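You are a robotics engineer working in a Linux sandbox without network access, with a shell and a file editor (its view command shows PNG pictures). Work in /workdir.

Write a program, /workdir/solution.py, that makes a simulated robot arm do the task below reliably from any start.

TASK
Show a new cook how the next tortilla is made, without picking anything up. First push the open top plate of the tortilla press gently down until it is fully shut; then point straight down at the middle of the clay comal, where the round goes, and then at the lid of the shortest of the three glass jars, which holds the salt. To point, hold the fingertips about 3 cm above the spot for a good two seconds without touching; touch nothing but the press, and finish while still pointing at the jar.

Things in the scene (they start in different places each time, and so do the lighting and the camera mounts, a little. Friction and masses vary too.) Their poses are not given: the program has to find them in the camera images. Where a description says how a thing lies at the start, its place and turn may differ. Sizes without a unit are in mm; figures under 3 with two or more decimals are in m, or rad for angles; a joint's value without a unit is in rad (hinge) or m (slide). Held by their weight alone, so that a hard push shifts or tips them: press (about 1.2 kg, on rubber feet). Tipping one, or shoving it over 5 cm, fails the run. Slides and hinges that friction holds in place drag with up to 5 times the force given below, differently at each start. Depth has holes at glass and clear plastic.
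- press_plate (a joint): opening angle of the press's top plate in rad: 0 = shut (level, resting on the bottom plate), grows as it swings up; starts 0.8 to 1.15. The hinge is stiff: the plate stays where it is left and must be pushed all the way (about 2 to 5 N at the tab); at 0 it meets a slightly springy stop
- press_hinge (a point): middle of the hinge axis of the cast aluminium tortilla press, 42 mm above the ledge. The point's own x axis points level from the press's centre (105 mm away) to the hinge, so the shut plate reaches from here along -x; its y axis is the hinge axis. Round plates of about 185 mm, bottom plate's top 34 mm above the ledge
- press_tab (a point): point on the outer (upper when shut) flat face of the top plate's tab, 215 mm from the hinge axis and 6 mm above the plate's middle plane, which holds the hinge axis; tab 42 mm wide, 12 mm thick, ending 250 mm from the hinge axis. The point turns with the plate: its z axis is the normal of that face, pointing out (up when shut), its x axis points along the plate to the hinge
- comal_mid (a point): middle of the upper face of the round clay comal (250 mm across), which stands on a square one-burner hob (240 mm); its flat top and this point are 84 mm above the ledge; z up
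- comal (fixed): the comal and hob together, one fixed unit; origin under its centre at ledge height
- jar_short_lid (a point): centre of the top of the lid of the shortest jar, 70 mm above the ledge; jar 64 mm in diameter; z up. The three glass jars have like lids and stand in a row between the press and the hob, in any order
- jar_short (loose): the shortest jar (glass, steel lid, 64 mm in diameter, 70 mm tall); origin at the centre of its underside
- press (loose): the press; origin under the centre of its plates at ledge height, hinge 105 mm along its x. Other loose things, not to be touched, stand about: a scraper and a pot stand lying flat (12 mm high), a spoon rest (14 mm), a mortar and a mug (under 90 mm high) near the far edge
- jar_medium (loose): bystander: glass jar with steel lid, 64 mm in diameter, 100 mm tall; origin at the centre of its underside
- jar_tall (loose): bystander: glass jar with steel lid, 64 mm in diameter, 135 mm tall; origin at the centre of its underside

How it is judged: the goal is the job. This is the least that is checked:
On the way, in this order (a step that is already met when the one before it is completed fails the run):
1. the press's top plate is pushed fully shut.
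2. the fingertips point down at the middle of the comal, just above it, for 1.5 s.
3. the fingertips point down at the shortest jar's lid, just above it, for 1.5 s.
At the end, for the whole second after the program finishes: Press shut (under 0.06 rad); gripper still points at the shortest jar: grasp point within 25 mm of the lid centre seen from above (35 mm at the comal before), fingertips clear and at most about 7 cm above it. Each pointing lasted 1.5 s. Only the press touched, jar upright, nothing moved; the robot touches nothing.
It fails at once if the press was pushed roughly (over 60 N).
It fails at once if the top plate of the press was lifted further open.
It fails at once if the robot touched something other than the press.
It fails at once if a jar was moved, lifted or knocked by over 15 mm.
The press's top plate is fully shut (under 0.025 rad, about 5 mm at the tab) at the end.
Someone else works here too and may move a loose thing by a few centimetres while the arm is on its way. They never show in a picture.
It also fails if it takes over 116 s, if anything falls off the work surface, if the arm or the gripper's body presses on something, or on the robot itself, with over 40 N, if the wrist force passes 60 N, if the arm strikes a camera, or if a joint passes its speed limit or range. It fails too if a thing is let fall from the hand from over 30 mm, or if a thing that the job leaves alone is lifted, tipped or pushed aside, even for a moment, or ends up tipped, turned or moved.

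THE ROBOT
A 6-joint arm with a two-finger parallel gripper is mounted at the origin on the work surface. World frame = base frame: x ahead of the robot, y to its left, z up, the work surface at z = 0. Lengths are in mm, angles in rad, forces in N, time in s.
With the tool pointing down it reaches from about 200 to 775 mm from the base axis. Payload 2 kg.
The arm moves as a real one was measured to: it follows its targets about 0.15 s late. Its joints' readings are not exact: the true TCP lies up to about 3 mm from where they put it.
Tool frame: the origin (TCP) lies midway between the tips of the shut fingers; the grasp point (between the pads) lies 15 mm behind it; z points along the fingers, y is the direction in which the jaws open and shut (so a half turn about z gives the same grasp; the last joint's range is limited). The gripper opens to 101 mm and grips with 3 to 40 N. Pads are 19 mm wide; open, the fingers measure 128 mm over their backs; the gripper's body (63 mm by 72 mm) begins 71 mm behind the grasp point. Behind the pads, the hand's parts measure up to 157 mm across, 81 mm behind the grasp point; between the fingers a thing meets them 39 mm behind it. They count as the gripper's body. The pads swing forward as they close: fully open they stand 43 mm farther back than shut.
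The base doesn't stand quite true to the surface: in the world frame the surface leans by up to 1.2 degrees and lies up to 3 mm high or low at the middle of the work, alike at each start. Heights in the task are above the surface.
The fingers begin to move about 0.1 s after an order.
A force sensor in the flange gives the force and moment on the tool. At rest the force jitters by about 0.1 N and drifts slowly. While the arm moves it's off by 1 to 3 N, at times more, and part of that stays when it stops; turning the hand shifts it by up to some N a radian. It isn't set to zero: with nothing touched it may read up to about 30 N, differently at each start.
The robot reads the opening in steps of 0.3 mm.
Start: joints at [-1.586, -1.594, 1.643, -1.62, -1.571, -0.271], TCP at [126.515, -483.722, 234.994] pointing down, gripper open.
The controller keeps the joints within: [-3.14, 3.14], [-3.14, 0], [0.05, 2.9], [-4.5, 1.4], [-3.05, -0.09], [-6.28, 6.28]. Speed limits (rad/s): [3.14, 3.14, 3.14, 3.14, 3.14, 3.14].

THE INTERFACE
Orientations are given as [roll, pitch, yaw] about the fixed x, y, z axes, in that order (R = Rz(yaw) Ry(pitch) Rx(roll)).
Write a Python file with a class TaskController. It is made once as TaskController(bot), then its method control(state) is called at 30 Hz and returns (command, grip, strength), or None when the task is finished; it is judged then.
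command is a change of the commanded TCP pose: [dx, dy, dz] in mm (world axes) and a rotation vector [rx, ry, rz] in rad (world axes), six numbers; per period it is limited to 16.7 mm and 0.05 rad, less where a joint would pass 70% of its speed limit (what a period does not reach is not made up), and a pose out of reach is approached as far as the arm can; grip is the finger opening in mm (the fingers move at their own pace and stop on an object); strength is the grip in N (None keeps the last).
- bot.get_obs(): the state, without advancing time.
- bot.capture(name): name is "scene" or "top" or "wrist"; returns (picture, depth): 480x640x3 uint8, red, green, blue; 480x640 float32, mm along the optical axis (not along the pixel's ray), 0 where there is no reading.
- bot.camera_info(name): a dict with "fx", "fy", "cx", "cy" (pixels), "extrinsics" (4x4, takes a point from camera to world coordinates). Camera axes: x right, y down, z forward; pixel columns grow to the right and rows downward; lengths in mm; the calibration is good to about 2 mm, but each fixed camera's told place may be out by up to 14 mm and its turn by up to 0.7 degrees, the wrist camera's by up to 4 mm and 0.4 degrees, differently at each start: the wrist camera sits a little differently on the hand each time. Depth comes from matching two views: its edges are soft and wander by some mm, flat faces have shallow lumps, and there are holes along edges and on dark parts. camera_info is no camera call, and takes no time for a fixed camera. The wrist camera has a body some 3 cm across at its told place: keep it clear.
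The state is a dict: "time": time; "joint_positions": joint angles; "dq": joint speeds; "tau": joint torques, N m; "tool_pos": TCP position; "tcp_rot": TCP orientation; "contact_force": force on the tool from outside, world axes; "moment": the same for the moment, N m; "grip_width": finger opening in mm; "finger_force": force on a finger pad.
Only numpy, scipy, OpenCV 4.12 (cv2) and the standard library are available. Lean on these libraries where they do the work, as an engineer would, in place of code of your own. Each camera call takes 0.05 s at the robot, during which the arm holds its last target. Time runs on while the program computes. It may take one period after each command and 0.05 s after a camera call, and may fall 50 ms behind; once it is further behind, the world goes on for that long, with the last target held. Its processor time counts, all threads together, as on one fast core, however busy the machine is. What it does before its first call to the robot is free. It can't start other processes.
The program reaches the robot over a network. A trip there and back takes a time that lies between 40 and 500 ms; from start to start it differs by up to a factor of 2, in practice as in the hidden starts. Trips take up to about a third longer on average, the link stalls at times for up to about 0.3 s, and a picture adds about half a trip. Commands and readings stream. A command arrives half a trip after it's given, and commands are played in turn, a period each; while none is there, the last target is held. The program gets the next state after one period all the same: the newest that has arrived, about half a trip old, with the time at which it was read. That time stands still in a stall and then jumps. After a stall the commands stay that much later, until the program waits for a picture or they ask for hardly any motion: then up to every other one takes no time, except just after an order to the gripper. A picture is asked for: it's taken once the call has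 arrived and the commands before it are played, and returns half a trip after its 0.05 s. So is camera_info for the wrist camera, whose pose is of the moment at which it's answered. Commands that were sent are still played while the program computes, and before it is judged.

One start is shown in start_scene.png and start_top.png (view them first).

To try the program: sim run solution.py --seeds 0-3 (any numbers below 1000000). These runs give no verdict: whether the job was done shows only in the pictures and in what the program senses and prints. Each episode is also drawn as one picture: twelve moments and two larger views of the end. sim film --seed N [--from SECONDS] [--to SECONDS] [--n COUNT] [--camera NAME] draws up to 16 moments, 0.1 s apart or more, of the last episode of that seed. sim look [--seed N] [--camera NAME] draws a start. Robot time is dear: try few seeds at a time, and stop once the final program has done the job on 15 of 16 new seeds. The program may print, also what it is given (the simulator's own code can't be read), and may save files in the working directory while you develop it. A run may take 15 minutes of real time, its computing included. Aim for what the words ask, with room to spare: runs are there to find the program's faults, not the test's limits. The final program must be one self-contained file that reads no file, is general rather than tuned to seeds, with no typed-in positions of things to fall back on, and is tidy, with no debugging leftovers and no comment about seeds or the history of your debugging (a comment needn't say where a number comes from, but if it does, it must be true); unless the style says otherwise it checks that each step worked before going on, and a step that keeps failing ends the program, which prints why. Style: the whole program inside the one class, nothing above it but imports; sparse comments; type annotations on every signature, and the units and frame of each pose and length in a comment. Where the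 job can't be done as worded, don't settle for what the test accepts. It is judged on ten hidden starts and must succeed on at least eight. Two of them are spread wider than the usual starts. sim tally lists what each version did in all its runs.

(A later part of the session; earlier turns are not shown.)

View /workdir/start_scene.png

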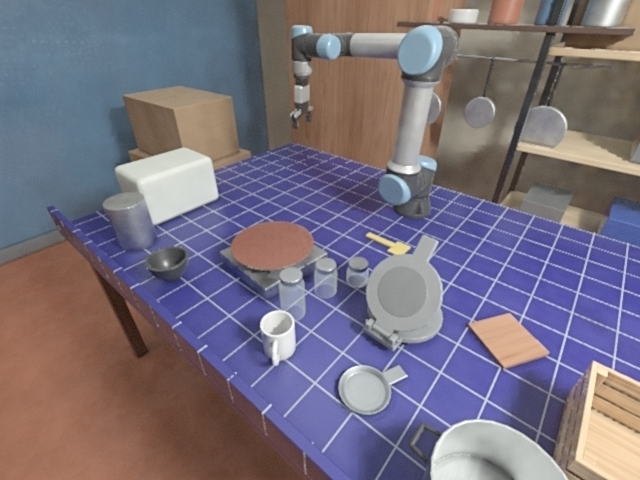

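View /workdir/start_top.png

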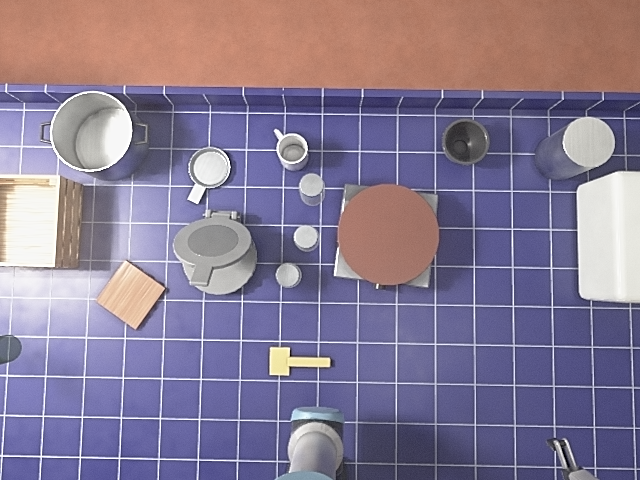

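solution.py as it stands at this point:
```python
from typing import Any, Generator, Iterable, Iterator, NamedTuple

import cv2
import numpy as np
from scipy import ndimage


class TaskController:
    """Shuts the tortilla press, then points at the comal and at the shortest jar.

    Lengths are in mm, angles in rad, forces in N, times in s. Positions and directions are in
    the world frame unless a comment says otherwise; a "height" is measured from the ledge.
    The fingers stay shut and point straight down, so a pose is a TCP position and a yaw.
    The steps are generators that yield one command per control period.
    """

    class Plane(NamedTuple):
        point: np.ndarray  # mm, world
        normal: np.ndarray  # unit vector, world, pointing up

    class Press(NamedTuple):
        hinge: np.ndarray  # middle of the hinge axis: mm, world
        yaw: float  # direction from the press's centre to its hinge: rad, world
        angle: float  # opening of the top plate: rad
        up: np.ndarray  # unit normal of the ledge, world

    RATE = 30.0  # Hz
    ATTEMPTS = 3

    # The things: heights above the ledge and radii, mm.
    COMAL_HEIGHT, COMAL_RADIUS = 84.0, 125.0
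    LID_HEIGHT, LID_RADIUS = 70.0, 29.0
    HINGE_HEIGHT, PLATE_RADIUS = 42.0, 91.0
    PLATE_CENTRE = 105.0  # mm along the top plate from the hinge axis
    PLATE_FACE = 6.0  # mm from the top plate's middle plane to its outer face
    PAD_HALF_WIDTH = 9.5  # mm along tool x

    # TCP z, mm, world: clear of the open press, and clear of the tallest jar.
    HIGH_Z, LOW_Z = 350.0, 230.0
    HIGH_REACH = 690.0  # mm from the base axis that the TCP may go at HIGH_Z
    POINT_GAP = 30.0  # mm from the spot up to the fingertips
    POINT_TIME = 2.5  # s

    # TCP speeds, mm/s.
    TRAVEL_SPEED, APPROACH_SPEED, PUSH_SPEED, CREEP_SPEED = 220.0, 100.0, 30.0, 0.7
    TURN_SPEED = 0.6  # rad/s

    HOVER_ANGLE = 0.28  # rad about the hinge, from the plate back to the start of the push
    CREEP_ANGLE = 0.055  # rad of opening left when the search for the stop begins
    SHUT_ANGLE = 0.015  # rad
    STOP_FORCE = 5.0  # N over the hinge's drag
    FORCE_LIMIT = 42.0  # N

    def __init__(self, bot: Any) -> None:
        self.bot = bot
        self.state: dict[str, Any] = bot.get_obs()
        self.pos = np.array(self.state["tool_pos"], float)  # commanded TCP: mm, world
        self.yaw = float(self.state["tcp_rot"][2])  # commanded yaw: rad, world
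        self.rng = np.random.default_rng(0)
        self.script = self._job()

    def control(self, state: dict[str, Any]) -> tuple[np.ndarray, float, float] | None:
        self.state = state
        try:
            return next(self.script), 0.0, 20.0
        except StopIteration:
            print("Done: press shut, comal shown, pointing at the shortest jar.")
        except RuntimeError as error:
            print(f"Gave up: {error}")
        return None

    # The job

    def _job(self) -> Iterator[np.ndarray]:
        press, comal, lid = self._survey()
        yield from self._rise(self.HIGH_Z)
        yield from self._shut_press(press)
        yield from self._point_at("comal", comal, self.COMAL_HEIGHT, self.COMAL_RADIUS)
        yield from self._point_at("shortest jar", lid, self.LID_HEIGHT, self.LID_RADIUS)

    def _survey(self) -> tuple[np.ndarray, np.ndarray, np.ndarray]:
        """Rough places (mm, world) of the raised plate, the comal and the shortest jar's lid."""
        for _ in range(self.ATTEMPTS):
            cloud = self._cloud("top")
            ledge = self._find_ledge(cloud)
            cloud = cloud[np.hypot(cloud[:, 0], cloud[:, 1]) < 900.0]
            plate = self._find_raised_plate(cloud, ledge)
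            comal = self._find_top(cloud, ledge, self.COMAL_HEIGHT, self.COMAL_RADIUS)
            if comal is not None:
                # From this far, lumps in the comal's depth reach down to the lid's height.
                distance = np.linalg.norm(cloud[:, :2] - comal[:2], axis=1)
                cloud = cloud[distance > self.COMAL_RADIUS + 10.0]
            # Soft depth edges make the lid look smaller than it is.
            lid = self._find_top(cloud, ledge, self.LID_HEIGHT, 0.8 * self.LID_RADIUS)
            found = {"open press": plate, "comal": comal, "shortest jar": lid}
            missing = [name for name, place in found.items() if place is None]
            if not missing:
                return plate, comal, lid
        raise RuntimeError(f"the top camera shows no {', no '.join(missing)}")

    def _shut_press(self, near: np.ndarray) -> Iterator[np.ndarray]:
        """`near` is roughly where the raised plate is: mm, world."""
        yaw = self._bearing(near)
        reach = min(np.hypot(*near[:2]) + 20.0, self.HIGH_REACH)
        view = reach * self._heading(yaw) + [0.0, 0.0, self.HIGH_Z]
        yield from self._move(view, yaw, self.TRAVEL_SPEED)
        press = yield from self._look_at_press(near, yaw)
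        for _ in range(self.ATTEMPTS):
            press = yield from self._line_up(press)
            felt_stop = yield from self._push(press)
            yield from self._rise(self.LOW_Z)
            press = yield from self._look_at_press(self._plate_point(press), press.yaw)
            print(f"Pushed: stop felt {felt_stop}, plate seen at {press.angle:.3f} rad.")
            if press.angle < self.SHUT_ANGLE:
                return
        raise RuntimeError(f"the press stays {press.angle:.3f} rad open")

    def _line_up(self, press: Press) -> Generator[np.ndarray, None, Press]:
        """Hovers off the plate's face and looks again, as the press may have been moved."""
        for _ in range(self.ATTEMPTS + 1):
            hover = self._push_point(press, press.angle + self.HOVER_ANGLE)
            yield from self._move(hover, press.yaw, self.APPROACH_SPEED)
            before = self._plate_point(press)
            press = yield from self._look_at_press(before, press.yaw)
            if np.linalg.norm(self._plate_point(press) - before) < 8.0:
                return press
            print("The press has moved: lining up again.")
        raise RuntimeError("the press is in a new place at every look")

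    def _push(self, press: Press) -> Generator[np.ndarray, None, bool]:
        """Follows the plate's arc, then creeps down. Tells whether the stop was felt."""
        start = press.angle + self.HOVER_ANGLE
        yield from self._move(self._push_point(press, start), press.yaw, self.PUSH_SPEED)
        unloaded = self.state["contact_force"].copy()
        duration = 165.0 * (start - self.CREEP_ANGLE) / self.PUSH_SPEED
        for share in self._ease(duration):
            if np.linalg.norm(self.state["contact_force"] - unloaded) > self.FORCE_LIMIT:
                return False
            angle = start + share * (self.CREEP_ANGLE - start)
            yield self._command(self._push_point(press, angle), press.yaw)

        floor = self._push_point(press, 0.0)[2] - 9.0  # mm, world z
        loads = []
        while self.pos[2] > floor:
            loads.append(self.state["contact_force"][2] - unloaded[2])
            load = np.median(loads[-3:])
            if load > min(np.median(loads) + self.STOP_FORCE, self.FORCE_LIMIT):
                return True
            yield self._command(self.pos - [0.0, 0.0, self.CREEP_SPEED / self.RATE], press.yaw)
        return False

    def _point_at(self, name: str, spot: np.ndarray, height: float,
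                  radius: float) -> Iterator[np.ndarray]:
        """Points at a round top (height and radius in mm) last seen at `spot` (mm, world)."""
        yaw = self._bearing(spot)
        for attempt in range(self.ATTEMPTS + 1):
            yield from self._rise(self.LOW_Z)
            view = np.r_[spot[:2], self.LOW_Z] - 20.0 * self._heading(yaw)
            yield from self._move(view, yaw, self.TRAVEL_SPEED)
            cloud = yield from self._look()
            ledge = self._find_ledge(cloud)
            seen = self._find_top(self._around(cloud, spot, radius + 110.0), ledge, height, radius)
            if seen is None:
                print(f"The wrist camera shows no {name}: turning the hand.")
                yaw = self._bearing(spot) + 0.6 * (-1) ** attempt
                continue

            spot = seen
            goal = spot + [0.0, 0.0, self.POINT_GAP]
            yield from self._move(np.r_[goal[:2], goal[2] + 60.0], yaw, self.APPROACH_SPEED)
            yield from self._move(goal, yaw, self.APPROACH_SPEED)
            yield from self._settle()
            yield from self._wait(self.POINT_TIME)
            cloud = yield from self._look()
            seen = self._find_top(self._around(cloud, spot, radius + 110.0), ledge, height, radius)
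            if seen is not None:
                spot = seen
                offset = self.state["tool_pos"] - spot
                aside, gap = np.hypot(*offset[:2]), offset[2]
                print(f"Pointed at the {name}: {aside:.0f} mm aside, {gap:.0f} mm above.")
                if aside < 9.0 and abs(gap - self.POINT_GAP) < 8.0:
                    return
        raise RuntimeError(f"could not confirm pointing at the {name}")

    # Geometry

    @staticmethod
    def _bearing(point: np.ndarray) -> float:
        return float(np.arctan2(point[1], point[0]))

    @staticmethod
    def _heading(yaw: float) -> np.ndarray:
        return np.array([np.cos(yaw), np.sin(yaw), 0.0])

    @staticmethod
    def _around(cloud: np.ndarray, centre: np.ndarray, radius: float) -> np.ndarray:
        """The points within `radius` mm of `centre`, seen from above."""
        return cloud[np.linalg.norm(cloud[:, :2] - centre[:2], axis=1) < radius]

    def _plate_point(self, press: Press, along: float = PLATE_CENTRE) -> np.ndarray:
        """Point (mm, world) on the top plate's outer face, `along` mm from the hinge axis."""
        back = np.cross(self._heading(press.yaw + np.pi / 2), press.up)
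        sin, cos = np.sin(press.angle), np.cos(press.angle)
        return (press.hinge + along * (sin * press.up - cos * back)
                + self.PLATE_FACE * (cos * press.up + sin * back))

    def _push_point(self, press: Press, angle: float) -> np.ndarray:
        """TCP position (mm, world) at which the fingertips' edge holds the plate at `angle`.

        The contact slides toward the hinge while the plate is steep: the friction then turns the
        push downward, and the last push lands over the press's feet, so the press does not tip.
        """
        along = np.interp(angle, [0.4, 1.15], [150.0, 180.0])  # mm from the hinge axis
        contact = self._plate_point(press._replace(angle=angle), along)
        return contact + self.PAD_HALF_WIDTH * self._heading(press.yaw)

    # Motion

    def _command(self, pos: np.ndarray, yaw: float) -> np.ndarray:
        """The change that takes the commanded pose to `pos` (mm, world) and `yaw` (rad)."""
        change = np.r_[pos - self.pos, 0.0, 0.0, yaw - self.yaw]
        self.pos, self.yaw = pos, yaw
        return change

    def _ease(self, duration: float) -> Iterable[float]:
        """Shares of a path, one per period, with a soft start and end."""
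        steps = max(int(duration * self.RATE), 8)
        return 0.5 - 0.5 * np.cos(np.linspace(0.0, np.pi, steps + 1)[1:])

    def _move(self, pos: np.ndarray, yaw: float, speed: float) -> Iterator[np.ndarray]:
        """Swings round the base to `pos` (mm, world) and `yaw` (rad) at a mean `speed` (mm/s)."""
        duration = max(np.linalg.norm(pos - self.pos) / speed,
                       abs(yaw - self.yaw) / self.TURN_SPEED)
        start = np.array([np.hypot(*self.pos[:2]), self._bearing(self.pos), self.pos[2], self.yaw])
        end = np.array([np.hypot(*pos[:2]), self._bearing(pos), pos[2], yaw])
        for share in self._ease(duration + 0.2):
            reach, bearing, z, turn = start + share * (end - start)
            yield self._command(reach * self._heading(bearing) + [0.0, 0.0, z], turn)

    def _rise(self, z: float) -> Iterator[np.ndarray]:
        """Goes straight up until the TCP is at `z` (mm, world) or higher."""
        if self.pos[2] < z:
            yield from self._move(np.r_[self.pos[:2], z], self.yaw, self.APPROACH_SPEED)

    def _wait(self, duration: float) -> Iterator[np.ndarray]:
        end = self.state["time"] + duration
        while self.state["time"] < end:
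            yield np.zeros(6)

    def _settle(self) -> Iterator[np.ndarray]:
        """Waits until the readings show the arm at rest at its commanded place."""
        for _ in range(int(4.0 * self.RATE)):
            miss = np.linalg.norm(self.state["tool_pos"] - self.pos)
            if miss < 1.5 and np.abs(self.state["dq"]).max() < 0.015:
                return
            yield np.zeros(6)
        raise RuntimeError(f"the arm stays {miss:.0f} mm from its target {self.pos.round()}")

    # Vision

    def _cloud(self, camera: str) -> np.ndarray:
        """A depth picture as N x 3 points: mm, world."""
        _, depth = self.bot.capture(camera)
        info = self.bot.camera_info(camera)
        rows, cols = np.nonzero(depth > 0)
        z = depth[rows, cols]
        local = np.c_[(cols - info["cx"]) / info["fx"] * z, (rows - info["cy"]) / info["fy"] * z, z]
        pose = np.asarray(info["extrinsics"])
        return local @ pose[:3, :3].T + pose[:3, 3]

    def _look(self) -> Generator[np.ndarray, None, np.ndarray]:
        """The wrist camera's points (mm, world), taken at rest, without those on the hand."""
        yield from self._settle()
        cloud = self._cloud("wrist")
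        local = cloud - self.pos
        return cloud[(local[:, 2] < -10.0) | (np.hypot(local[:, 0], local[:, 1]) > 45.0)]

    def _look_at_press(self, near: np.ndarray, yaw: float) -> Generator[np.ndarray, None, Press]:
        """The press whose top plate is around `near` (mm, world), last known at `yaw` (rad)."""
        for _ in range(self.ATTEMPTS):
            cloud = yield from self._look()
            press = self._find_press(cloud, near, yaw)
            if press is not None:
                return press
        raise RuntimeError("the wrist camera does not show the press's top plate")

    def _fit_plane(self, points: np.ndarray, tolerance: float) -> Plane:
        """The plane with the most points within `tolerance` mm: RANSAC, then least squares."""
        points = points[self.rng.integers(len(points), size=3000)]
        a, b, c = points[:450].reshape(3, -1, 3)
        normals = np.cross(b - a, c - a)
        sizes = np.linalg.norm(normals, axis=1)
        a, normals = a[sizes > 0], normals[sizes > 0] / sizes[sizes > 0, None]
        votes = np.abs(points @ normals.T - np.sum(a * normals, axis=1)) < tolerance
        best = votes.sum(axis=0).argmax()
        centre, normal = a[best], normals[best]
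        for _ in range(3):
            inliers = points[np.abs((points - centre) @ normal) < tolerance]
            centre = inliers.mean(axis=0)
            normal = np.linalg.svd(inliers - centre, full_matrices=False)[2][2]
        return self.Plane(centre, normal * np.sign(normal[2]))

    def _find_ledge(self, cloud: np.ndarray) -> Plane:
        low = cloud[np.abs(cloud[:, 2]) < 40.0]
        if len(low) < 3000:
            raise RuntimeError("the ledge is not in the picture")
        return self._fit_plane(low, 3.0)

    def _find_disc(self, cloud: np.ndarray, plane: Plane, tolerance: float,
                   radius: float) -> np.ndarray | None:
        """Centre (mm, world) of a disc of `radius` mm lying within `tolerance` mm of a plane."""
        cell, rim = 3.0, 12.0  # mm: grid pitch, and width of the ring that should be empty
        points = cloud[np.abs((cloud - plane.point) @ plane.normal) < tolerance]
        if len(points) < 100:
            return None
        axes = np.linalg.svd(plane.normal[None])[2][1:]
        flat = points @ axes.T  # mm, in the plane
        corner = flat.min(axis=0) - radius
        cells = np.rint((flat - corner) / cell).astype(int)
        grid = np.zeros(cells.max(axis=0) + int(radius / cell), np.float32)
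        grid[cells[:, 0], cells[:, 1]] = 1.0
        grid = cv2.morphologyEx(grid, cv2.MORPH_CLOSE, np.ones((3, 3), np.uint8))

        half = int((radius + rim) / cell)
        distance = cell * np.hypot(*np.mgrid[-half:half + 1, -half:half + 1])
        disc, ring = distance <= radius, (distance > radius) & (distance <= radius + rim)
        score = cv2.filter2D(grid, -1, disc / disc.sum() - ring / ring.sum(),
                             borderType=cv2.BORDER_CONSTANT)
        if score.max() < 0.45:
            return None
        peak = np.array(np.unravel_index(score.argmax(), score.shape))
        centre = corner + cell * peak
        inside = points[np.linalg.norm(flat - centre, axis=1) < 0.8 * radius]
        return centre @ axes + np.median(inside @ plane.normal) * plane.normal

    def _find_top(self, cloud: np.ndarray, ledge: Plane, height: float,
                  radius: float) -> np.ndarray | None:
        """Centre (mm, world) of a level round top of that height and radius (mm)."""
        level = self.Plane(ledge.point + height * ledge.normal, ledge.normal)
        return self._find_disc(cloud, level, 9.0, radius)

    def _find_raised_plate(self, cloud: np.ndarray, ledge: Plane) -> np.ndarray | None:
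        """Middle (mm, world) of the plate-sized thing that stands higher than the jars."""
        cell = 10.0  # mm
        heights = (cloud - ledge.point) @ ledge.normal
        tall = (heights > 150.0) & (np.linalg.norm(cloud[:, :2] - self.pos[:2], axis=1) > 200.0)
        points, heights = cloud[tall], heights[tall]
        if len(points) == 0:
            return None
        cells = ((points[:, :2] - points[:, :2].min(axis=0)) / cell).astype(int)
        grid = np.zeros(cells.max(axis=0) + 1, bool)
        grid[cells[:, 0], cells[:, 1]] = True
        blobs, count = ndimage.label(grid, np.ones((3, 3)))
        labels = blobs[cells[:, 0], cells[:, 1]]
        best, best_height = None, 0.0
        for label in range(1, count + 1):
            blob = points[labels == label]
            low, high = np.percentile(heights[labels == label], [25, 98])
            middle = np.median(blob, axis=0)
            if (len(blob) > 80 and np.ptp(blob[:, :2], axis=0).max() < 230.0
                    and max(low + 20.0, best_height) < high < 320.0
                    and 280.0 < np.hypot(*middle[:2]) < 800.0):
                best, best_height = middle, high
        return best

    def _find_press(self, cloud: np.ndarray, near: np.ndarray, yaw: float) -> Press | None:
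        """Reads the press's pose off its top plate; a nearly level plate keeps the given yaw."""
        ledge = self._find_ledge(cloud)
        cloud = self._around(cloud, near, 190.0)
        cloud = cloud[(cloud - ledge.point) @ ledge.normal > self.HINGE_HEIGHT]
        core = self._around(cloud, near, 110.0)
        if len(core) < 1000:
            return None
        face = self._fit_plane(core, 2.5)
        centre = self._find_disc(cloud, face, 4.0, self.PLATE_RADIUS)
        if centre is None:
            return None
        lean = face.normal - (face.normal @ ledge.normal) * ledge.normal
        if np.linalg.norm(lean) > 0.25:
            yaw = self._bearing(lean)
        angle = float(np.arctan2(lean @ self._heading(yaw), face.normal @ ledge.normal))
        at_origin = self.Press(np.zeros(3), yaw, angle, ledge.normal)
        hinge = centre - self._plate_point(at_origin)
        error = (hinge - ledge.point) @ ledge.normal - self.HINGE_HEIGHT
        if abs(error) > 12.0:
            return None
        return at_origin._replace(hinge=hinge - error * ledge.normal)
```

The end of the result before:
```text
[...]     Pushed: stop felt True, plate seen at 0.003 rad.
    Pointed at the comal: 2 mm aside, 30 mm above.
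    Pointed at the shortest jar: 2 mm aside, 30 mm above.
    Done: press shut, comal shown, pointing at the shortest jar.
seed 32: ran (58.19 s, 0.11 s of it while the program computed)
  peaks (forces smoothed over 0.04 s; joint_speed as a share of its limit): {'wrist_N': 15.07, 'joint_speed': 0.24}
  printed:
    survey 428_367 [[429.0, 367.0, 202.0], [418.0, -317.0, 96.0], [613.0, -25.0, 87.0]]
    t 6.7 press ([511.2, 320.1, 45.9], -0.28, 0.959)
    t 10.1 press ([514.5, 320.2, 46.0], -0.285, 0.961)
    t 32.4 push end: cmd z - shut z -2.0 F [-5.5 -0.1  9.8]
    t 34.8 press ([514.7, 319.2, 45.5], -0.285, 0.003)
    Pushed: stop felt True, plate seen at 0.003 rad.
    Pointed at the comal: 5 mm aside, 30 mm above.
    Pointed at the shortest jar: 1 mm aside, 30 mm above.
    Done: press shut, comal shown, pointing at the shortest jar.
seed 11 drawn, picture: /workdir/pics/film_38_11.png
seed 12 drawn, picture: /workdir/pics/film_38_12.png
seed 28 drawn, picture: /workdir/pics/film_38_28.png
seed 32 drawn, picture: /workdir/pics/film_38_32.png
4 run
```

```bash
cd /workdir; cat solution.py wrap.txt > inj.py; cat >> inj.py <<'E'
_B2=TaskController
class TaskController(_B2):
    n=0; m=0; k=0
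    def _find_press(s,*a):
        p=super()._find_press(*a); s.n+=1
        return p._replace(hinge=p.hinge+[-20,30,0]) if s.n==1 else p
    def _push(s,p):
        s.m+=1
        g=super()._push(p)
        if s.m>1: return (yield from g)
        for c in g:
            yield c
            if s.pos[2]<s._push_point(p,0.09)[2]: return False
    def _find_top(s,c,l,h,r):
        p=super()._find_top(c,l,h,r)
        if r==s.LID_RADIUS:
            s.k+=1
            if s.k==1: return p+[25,-25,0]
        return p
E
sim run inj.py --seeds 28
```

View /workdir/pics/film_38_32.png

```text
seed 28: ran (67.33 s, 0.17 s of it while the program computed)
  peaks (forces smoothed over 0.04 s; joint_speed as a share of its limit): {'wrist_N': 15.71, 'joint_speed': 0.21}
  printed:
    survey 507_-104 [[507.0, -105.0, 194.0], [592.0, 210.0, 92.0], [671.0, -37.0, 71.0]]
    t 4.9 press ([582.0, -109.2, 39.6], 0.049, 1.074)
    t 7.8 press ([583.2, -110.1, 39.2], 0.048, 1.074)
    The press has moved: lining up again.
    t 9.7 press ([583.4, -109.3, 39.2], 0.046, 1.075)
    t 19.6 press ([583.0, -109.5, 39.5], 0.046, 0.089)
    Pushed: stop felt False, plate seen at 0.089 rad.
    t 22.5 press ([583.5, -107.9, 39.1], 0.046, 0.087)
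    t 35.2 push end: cmd z - shut z 1.3 F [-5.6  1.4  8.8]
    t 37.7 press ([583.1, -109.6, 39.4], 0.046, 0.0)
    Pushed: stop felt True, plate seen at 0.000 rad.
    Pointed at the comal: 2 mm aside, 30 mm above.
    Pointed at the shortest jar: 3 mm aside, 30 mm above.
    Done: press shut, comal shown, pointing at the shortest jar.
seed 28 drawn, picture: /workdir/pics/film_39_28.png
1 run
```

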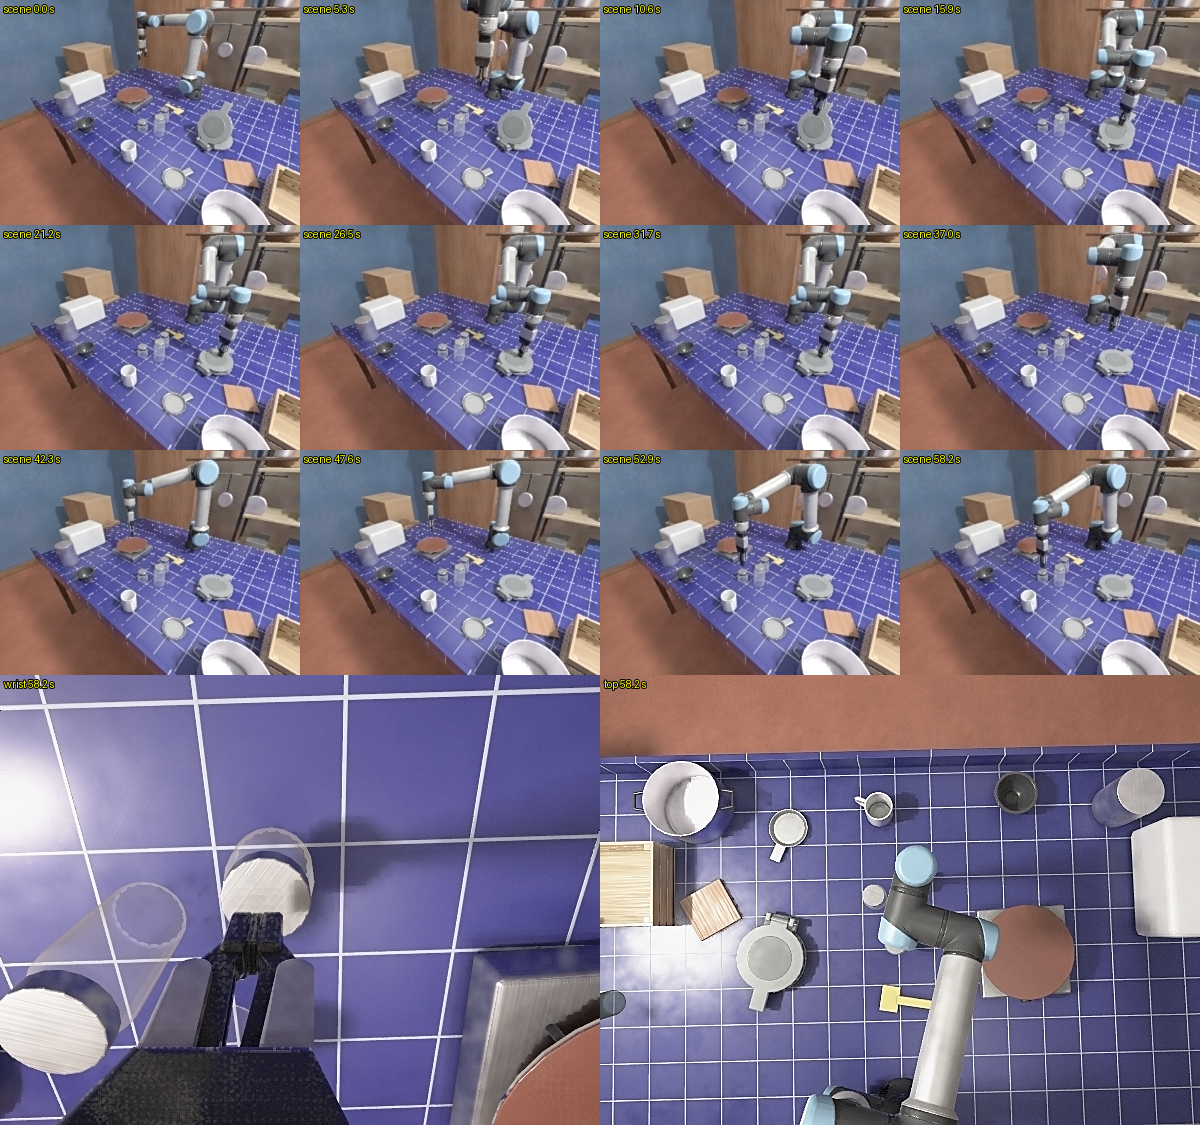

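```bash
cd /workdir; python3 - <<'E'
s=open('solution.py').read()
def rep(a,b):
    global s
    assert s.count(a)==1,a
    s=s.replace(a,b)
rep('''            if seen is not None:
                spot = seen
                offset = self.state["tool_pos"] - spot
                aside, gap = np.hypot(*offset[:2]), offset[2]
                print(f"Pointed at the {name}: {aside:.0f} mm aside, {gap:.0f} mm above.")
                if aside < 9.0 and abs(gap - self.POINT_GAP) < 8.0:
                    return
''','''            if seen is None:
                print(f"The {name} is not seen under the fingertips: aiming again.")
                continue

            spot = seen
            offset = self.state["tool_pos"] - spot
            aside, gap = np.hypot(*offset[:2]), offset[2]
            print(f"Pointed at the {name}: {aside:.0f} mm aside, {gap:.0f} mm above.")
            if aside < 9.0 and abs(gap - self.POINT_GAP) < 8.0:
                return
''')
rep('''        yaw = self._bearing(spot)
        for attempt''','''        yaw = self._bearing(spot)
        search = radius + 110.0  # mm round the spot
        for attempt''')
s=s.replace("self._around(cloud, spot, radius + 110.0)","self._around(cloud, spot, search)")
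rep('''        duration = 165.0 * (start - self.CREEP_ANGLE) / self.PUSH_SPEED
''','''        duration = np.mean(self.PUSH_ALONG) * (start - self.CREEP_ANGLE) / self.PUSH_SPEED
''')
rep("[150.0, 180.0])  # mm from the hinge axis","self.PUSH_ALONG)")
rep("    HOVER_ANGLE =","    PUSH_ALONG = (150.0, 180.0)  # mm from the hinge axis to the contact: plate low, plate steep\n    HOVER_ANGLE =")
rep("        floor = self","        # The stop is stiff and the readings come late: only a slow creep keeps the force low.\n        floor = self")
rep("    # TCP speeds, mm/s.\n","    # TCP speeds, mm/s.\n")
open('solution.py','w').write(s)
E
cat solution.py; awk 'length>100' solution.py; sim run solution.py --seeds 1000-1003
```

```text
from typing import Any, Generator, Iterable, Iterator, NamedTuple

import cv2
import numpy as np
from scipy import ndimage


class TaskController:
    """Shuts the tortilla press, then points at the comal and at the shortest jar.

    Lengths are in mm, angles in rad, forces in N, times in s. Positions and directions are in
    the world frame unless a comment says otherwise; a "height" is measured from the ledge.
    The fingers stay shut and point straight down, so a pose is a TCP position and a yaw.
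    The steps are generators that yield one command per control period.
    """

    class Plane(NamedTuple):
        point: np.ndarray  # mm, world
        normal: np.ndarray  # unit vector, world, pointing up

    class Press(NamedTuple):
        hinge: np.ndarray  # middle of the hinge axis: mm, world
        yaw: float  # direction from the press's centre to its hinge: rad, world
        angle: float  # opening of the top plate: rad
        up: np.ndarray  # unit normal of the ledge, world

    RATE = 30.0  # Hz
    ATTEMPTS = 3

    # The things: heights above the ledge and radii, mm.
    COMAL_HEIGHT, COMAL_RADIUS = 84.0, 125.0
    LID_HEIGHT, LID_RADIUS = 70.0, 29.0
    HINGE_HEIGHT, PLATE_RADIUS = 42.0, 91.0
    PLATE_CENTRE = 105.0  # mm along the top plate from the hinge axis
    PLATE_FACE = 6.0  # mm from the top plate's middle plane to its outer face
    PAD_HALF_WIDTH = 9.5  # mm along tool x

    # TCP z, mm, world: clear of the open press, and clear of the tallest jar.
    HIGH_Z, LOW_Z = 350.0, 230.0
    HIGH_REACH = 690.0  # mm from the base axis that the TCP may go at HIGH_Z
    POINT_GAP = 30.0  # mm from the spot up to the fingertips
    POINT_TIME = 2.5  # s

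    # TCP speeds, mm/s.
    TRAVEL_SPEED, APPROACH_SPEED, PUSH_SPEED, CREEP_SPEED = 220.0, 100.0, 30.0, 0.7
    TURN_SPEED = 0.6  # rad/s

    PUSH_ALONG = (150.0, 180.0)  # mm from the hinge axis to the contact: plate low, plate steep
    HOVER_ANGLE = 0.28  # rad about the hinge, from the plate back to the start of the push
    CREEP_ANGLE = 0.055  # rad of opening left when the search for the stop begins
    SHUT_ANGLE = 0.015  # rad
    STOP_FORCE = 5.0  # N over the hinge's drag
    FORCE_LIMIT = 42.0  # N

    def __init__(self, bot: Any) -> None:
        self.bot = bot
        self.state: dict[str, Any] = bot.get_obs()
        self.pos = np.array(self.state["tool_pos"], float)  # commanded TCP: mm, world
        self.yaw = float(self.state["tcp_rot"][2])  # commanded yaw: rad, world
        self.rng = np.random.default_rng(0)
        self.script = self._job()

    def control(self, state: dict[str, Any]) -> tuple[np.ndarray, float, float] | None:
        self.state = state
        try:
            return next(self.script), 0.0, 20.0
        except StopIteration:
            print("Done: press shut, comal shown, pointing at the shortest jar.")
        except RuntimeError as error:
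            print(f"Gave up: {error}")
        return None

    # The job

    def _job(self) -> Iterator[np.ndarray]:
        press, comal, lid = self._survey()
        yield from self._rise(self.HIGH_Z)
        yield from self._shut_press(press)
        yield from self._point_at("comal", comal, self.COMAL_HEIGHT, self.COMAL_RADIUS)
        yield from self._point_at("shortest jar", lid, self.LID_HEIGHT, self.LID_RADIUS)

    def _survey(self) -> tuple[np.ndarray, np.ndarray, np.ndarray]:
        """Rough places (mm, world) of the raised plate, the comal and the shortest jar's lid."""
        for _ in range(self.ATTEMPTS):
            cloud = self._cloud("top")
            ledge = self._find_ledge(cloud)
            cloud = cloud[np.hypot(cloud[:, 0], cloud[:, 1]) < 900.0]
            plate = self._find_raised_plate(cloud, ledge)
            comal = self._find_top(cloud, ledge, self.COMAL_HEIGHT, self.COMAL_RADIUS)
            if comal is not None:
                # From this far, lumps in the comal's depth reach down to the lid's height.
                distance = np.linalg.norm(cloud[:, :2] - comal[:2], axis=1)
                cloud = cloud[distance > self.COMAL_RADIUS + 10.0]
            # Soft depth edges make the lid look smaller than it is.
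            lid = self._find_top(cloud, ledge, self.LID_HEIGHT, 0.8 * self.LID_RADIUS)
            found = {"open press": plate, "comal": comal, "shortest jar": lid}
            missing = [name for name, place in found.items() if place is None]
            if not missing:
                return plate, comal, lid
        raise RuntimeError(f"the top camera shows no {', no '.join(missing)}")

    def _shut_press(self, near: np.ndarray) -> Iterator[np.ndarray]:
        """`near` is roughly where the raised plate is: mm, world."""
        yaw = self._bearing(near)
        reach = min(np.hypot(*near[:2]) + 20.0, self.HIGH_REACH)
        view = reach * self._heading(yaw) + [0.0, 0.0, self.HIGH_Z]
        yield from self._move(view, yaw, self.TRAVEL_SPEED)
        press = yield from self._look_at_press(near, yaw)
        for _ in range(self.ATTEMPTS):
            press = yield from self._line_up(press)
            felt_stop = yield from self._push(press)
            yield from self._rise(self.LOW_Z)
            press = yield from self._look_at_press(self._plate_point(press), press.yaw)
            print(f"Pushed: stop felt {felt_stop}, plate seen at {press.angle:.3f} rad.")
            if press.angle < self.SHUT_ANGLE:
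                return
        raise RuntimeError(f"the press stays {press.angle:.3f} rad open")

    def _line_up(self, press: Press) -> Generator[np.ndarray, None, Press]:
        """Hovers off the plate's face and looks again, as the press may have been moved."""
        for _ in range(self.ATTEMPTS + 1):
            hover = self._push_point(press, press.angle + self.HOVER_ANGLE)
            yield from self._move(hover, press.yaw, self.APPROACH_SPEED)
            before = self._plate_point(press)
            press = yield from self._look_at_press(before, press.yaw)
            if np.linalg.norm(self._plate_point(press) - before) < 8.0:
                return press
            print("The press has moved: lining up again.")
        raise RuntimeError("the press is in a new place at every look")

    def _push(self, press: Press) -> Generator[np.ndarray, None, bool]:
        """Follows the plate's arc, then creeps down. Tells whether the stop was felt."""
        start = press.angle + self.HOVER_ANGLE
        yield from self._move(self._push_point(press, start), press.yaw, self.PUSH_SPEED)
        unloaded = self.state["contact_force"].copy()
        duration = np.mean(self.PUSH_ALONG) * (start - self.CREEP_ANGLE) / self.PUSH_SPEED
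        for share in self._ease(duration):
            if np.linalg.norm(self.state["contact_force"] - unloaded) > self.FORCE_LIMIT:
                return False
            angle = start + share * (self.CREEP_ANGLE - start)
            yield self._command(self._push_point(press, angle), press.yaw)

        # The stop is stiff and the readings come late: only a slow creep keeps the force low.
        floor = self._push_point(press, 0.0)[2] - 9.0  # mm, world z
        loads = []
        while self.pos[2] > floor:
            loads.append(self.state["contact_force"][2] - unloaded[2])
            load = np.median(loads[-3:])
            if load > min(np.median(loads) + self.STOP_FORCE, self.FORCE_LIMIT):
                return True
            yield self._command(self.pos - [0.0, 0.0, self.CREEP_SPEED / self.RATE], press.yaw)
        return False

    def _point_at(self, name: str, spot: np.ndarray, height: float,
                  radius: float) -> Iterator[np.ndarray]:
        """Points at a round top (height and radius in mm) last seen at `spot` (mm, world)."""
        yaw = self._bearing(spot)
        search = radius + 110.0  # mm round the spot
        for attempt in range(self.ATTEMPTS + 1):
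            yield from self._rise(self.LOW_Z)
            view = np.r_[spot[:2], self.LOW_Z] - 20.0 * self._heading(yaw)
            yield from self._move(view, yaw, self.TRAVEL_SPEED)
            cloud = yield from self._look()
            ledge = self._find_ledge(cloud)
            seen = self._find_top(self._around(cloud, spot, search), ledge, height, radius)
            if seen is None:
                print(f"The wrist camera shows no {name}: turning the hand.")
                yaw = self._bearing(spot) + 0.6 * (-1) ** attempt
                continue

            spot = seen
            goal = spot + [0.0, 0.0, self.POINT_GAP]
            yield from self._move(np.r_[goal[:2], goal[2] + 60.0], yaw, self.APPROACH_SPEED)
            yield from self._move(goal, yaw, self.APPROACH_SPEED)
            yield from self._settle()
            yield from self._wait(self.POINT_TIME)
            cloud = yield from self._look()
            seen = self._find_top(self._around(cloud, spot, search), ledge, height, radius)
            if seen is None:
                print(f"The {name} is not seen under the fingertips: aiming again.")
                continue

            spot = seen
            offset = self.state["tool_pos"] - spot
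            aside, gap = np.hypot(*offset[:2]), offset[2]
            print(f"Pointed at the {name}: {aside:.0f} mm aside, {gap:.0f} mm above.")
            if aside < 9.0 and abs(gap - self.POINT_GAP) < 8.0:
                return
        raise RuntimeError(f"could not confirm pointing at the {name}")

    # Geometry

    @staticmethod
    def _bearing(point: np.ndarray) -> float:
        return float(np.arctan2(point[1], point[0]))

    @staticmethod
    def _heading(yaw: float) -> np.ndarray:
        return np.array([np.cos(yaw), np.sin(yaw), 0.0])

    @staticmethod
    def _around(cloud: np.ndarray, centre: np.ndarray, radius: float) -> np.ndarray:
        """The points within `radius` mm of `centre`, seen from above."""
        return cloud[np.linalg.norm(cloud[:, :2] - centre[:2], axis=1) < radius]

    def _plate_point(self, press: Press, along: float = PLATE_CENTRE) -> np.ndarray:
        """Point (mm, world) on the top plate's outer face, `along` mm from the hinge axis."""
        back = np.cross(self._heading(press.yaw + np.pi / 2), press.up)
        sin, cos = np.sin(press.angle), np.cos(press.angle)
        return (press.hinge + along * (sin * press.up - cos * back)
                + self.PLATE_FACE * (cos * press.up + sin * back))

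    def _push_point(self, press: Press, angle: float) -> np.ndarray:
        """TCP position (mm, world) at which the fingertips' edge holds the plate at `angle`.

        The contact slides toward the hinge while the plate is steep: the friction then turns the
        push downward, and the last push lands over the press's feet, so the press does not tip.
        """
        along = np.interp(angle, [0.4, 1.15], self.PUSH_ALONG)
        contact = self._plate_point(press._replace(angle=angle), along)
        return contact + self.PAD_HALF_WIDTH * self._heading(press.yaw)

    # Motion

    def _command(self, pos: np.ndarray, yaw: float) -> np.ndarray:
        """The change that takes the commanded pose to `pos` (mm, world) and `yaw` (rad)."""
        change = np.r_[pos - self.pos, 0.0, 0.0, yaw - self.yaw]
        self.pos, self.yaw = pos, yaw
        return change

    def _ease(self, duration: float) -> Iterable[float]:
        """Shares of a path, one per period, with a soft start and end."""
        steps = max(int(duration * self.RATE), 8)
        return 0.5 - 0.5 * np.cos(np.linspace(0.0, np.pi, steps + 1)[1:])

    def _move(self, pos: np.ndarray, yaw: float, speed: float) -> Iterator[np.ndarray]:
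        """Swings round the base to `pos` (mm, world) and `yaw` (rad) at a mean `speed` (mm/s)."""
        duration = max(np.linalg.norm(pos - self.pos) / speed,
                       abs(yaw - self.yaw) / self.TURN_SPEED)
        start = np.array([np.hypot(*self.pos[:2]), self._bearing(self.pos), self.pos[2], self.yaw])
        end = np.array([np.hypot(*pos[:2]), self._bearing(pos), pos[2], yaw])
        for share in self._ease(duration + 0.2):
            reach, bearing, z, turn = start + share * (end - start)
            yield self._command(reach * self._heading(bearing) + [0.0, 0.0, z], turn)

    def _rise(self, z: float) -> Iterator[np.ndarray]:
        """Goes straight up until the TCP is at `z` (mm, world) or higher."""
        if self.pos[2] < z:
            yield from self._move(np.r_[self.pos[:2], z], self.yaw, self.APPROACH_SPEED)

    def _wait(self, duration: float) -> Iterator[np.ndarray]:
        end = self.state["time"] + duration
        while self.state["time"] < end:
            yield np.zeros(6)

    def _settle(self) -> Iterator[np.ndarray]:
        """Waits until the readings show the arm at rest at its commanded place."""
        for _ in range(int(4.0 * self.RATE)):
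            miss = np.linalg.norm(self.state["tool_pos"] - self.pos)
            if miss < 1.5 and np.abs(self.state["dq"]).max() < 0.015:
                return
            yield np.zeros(6)
        raise RuntimeError(f"the arm stays {miss:.0f} mm from its target {self.pos.round()}")

    # Vision

    def _cloud(self, camera: str) -> np.ndarray:
        """A depth picture as N x 3 points: mm, world."""
        _, depth = self.bot.capture(camera)
        info = self.bot.camera_info(camera)
        rows, cols = np.nonzero(depth > 0)
        z = depth[rows, cols]
        local = np.c_[(cols - info["cx"]) / info["fx"] * z, (rows - info["cy"]) / info["fy"] * z, z]
        pose = np.asarray(info["extrinsics"])
        return local @ pose[:3, :3].T + pose[:3, 3]

    def _look(self) -> Generator[np.ndarray, None, np.ndarray]:
        """The wrist camera's points (mm, world), taken at rest, without those on the hand."""
        yield from self._settle()
        cloud = self._cloud("wrist")
        local = cloud - self.pos
        return cloud[(local[:, 2] < -10.0) | (np.hypot(local[:, 0], local[:, 1]) > 45.0)]

    def _look_at_press(self, near: np.ndarray, yaw: float) -> Generator[np.ndarray, None, Press]:
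        """The press whose top plate is around `near` (mm, world), last known at `yaw` (rad)."""
        for _ in range(self.ATTEMPTS):
            cloud = yield from self._look()
            press = self._find_press(cloud, near, yaw)
            if press is not None:
                return press
        raise RuntimeError("the wrist camera does not show the press's top plate")

    def _fit_plane(self, points: np.ndarray, tolerance: float) -> Plane:
        """The plane with the most points within `tolerance` mm: RANSAC, then least squares."""
        points = points[self.rng.integers(len(points), size=3000)]
        a, b, c = points[:450].reshape(3, -1, 3)
        normals = np.cross(b - a, c - a)
        sizes = np.linalg.norm(normals, axis=1)
        a, normals = a[sizes > 0], normals[sizes > 0] / sizes[sizes > 0, None]
        votes = np.abs(points @ normals.T - np.sum(a * normals, axis=1)) < tolerance
        best = votes.sum(axis=0).argmax()
        centre, normal = a[best], normals[best]
        for _ in range(3):
            inliers = points[np.abs((points - centre) @ normal) < tolerance]
            centre = inliers.mean(axis=0)
            normal = np.linalg.svd(inliers - centre, full_matrices=False)[2][2]
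        return self.Plane(centre, normal * np.sign(normal[2]))

    def _find_ledge(self, cloud: np.ndarray) -> Plane:
        low = cloud[np.abs(cloud[:, 2]) < 40.0]
        if len(low) < 3000:
            raise RuntimeError("the ledge is not in the picture")
        return self._fit_plane(low, 3.0)

    def _find_disc(self, cloud: np.ndarray, plane: Plane, tolerance: float,
                   radius: float) -> np.ndarray | None:
        """Centre (mm, world) of a disc of `radius` mm lying within `tolerance` mm of a plane."""
        cell, rim = 3.0, 12.0  # mm: grid pitch, and width of the ring that should be empty
        points = cloud[np.abs((cloud - plane.point) @ plane.normal) < tolerance]
        if len(points) < 100:
            return None
        axes = np.linalg.svd(plane.normal[None])[2][1:]
        flat = points @ axes.T  # mm, in the plane
        corner = flat.min(axis=0) - radius
        cells = np.rint((flat - corner) / cell).astype(int)
        grid = np.zeros(cells.max(axis=0) + int(radius / cell), np.float32)
        grid[cells[:, 0], cells[:, 1]] = 1.0
        grid = cv2.morphologyEx(grid, cv2.MORPH_CLOSE, np.ones((3, 3), np.uint8))

        half = int((radius + rim) / cell)
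        distance = cell * np.hypot(*np.mgrid[-half:half + 1, -half:half + 1])
        disc, ring = distance <= radius, (distance > radius) & (distance <= radius + rim)
        score = cv2.filter2D(grid, -1, disc / disc.sum() - ring / ring.sum(),
                             borderType=cv2.BORDER_CONSTANT)
        if score.max() < 0.45:
            return None
        peak = np.array(np.unravel_index(score.argmax(), score.shape))
        centre = corner + cell * peak
        inside = points[np.linalg.norm(flat - centre, axis=1) < 0.8 * radius]
        return centre @ axes + np.median(inside @ plane.normal) * plane.normal

    def _find_top(self, cloud: np.ndarray, ledge: Plane, height: float,
                  radius: float) -> np.ndarray | None:
        """Centre (mm, world) of a level round top of that height and radius (mm)."""
        level = self.Plane(ledge.point + height * ledge.normal, ledge.normal)
        return self._find_disc(cloud, level, 9.0, radius)

    def _find_raised_plate(self, cloud: np.ndarray, ledge: Plane) -> np.ndarray | None:
        """Middle (mm, world) of the plate-sized thing that stands higher than the jars."""
        cell = 10.0  # mm
        heights = (cloud - ledge.point) @ ledge.normal
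        tall = (heights > 150.0) & (np.linalg.norm(cloud[:, :2] - self.pos[:2], axis=1) > 200.0)
        points, heights = cloud[tall], heights[tall]
        if len(points) == 0:
            return None
        cells = ((points[:, :2] - points[:, :2].min(axis=0)) / cell).astype(int)
        grid = np.zeros(cells.max(axis=0) + 1, bool)
        grid[cells[:, 0], cells[:, 1]] = True
        blobs, count = ndimage.label(grid, np.ones((3, 3)))
        labels = blobs[cells[:, 0], cells[:, 1]]
        best, best_height = None, 0.0
        for label in range(1, count + 1):
            blob = points[labels == label]
            low, high = np.percentile(heights[labels == label], [25, 98])
            middle = np.median(blob, axis=0)
            if (len(blob) > 80 and np.ptp(blob[:, :2], axis=0).max() < 230.0
                    and max(low + 20.0, best_height) < high < 320.0
                    and 280.0 < np.hypot(*middle[:2]) < 800.0):
                best, best_height = middle, high
        return best

    def _find_press(self, cloud: np.ndarray, near: np.ndarray, yaw: float) -> Press | None:
        """Reads the press's pose off its top plate; a nearly level plate keeps the given yaw."""
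        ledge = self._find_ledge(cloud)
        cloud = self._around(cloud, near, 190.0)
        cloud = cloud[(cloud - ledge.point) @ ledge.normal > self.HINGE_HEIGHT]
        core = self._around(cloud, near, 110.0)
        if len(core) < 1000:
            return None
        face = self._fit_plane(core, 2.5)
        centre = self._find_disc(cloud, face, 4.0, self.PLATE_RADIUS)
        if centre is None:
            return None
        lean = face.normal - (face.normal @ ledge.normal) * ledge.normal
        if np.linalg.norm(lean) > 0.25:
            yaw = self._bearing(lean)
        angle = float(np.arctan2(lean @ self._heading(yaw), face.normal @ ledge.normal))
        at_origin = self.Press(np.zeros(3), yaw, angle, ledge.normal)
        hinge = centre - self._plate_point(at_origin)
        error = (hinge - ledge.point) @ ledge.normal - self.HINGE_HEIGHT
        if abs(error) > 12.0:
            return None
        return at_origin._replace(hinge=hinge - error * ledge.normal)
seed 1000: ran (50.46 s, 0.12 s of it while the program computed)
  peaks (forces smoothed over 0.04 s; joint_speed as a share of its limit): {'wrist_N': 14.83, 'joint_speed': 0.22}
  printed:
    Pushed: stop felt True, plate seen at 0.003 rad.
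    Pointed at the comal: 3 mm aside, 30 mm above.
    Pointed at the shortest jar: 2 mm aside, 29 mm above.
    Done: press shut, comal shown, pointing at the shortest jar.
seed 1001: ran (53.53 s, 0.12 s of it while the program computed)
  peaks (forces smoothed over 0.04 s; joint_speed as a share of its limit): {'wrist_N': 13.45, 'joint_speed': 0.19}
  printed:
    Pushed: stop felt True, plate seen at 0.002 rad.
    Pointed at the comal: 5 mm aside, 30 mm above.
    Pointed at the shortest jar: 2 mm aside, 31 mm above.
    Done: press shut, comal shown, pointing at the shortest jar.
seed 1002: ran (58.28 s, 0.13 s of it while the program computed)
  peaks (forces smoothed over 0.04 s; joint_speed as a share of its limit): {'wrist_N': 13.63, 'joint_speed': 0.23}
  printed:
    Pushed: stop felt True, plate seen at 0.004 rad.
    Pointed at the comal: 3 mm aside, 30 mm above.
    Pointed at the shortest jar: 0 mm aside, 30 mm above.
    Done: press shut, comal shown, pointing at the shortest jar.
seed 1003: ran (50.68 s, 0.08 s of it while the program computed)
  peaks (forces smoothed over 0.04 s; joint_speed as a share of its limit): {'wrist_N': 13.19, 'joint_speed': 0.19}
  printed:
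    Pushed: stop felt True, plate seen at 0.004 rad.
    Pointed at the comal: 1 mm aside, 30 mm above.
    Pointed at the shortest jar: 2 mm aside, 30 mm above.
    Done: press shut, comal shown, pointing at the shortest jar.
seed 1000 drawn, picture: /workdir/pics/film_43_1000.png
seed 1001 drawn, picture: /workdir/pics/film_43_1001.png
seed 1002 drawn, picture: /workdir/pics/film_43_1002.png
seed 1003 drawn, picture: /workdir/pics/film_43_1003.png
4 run
```

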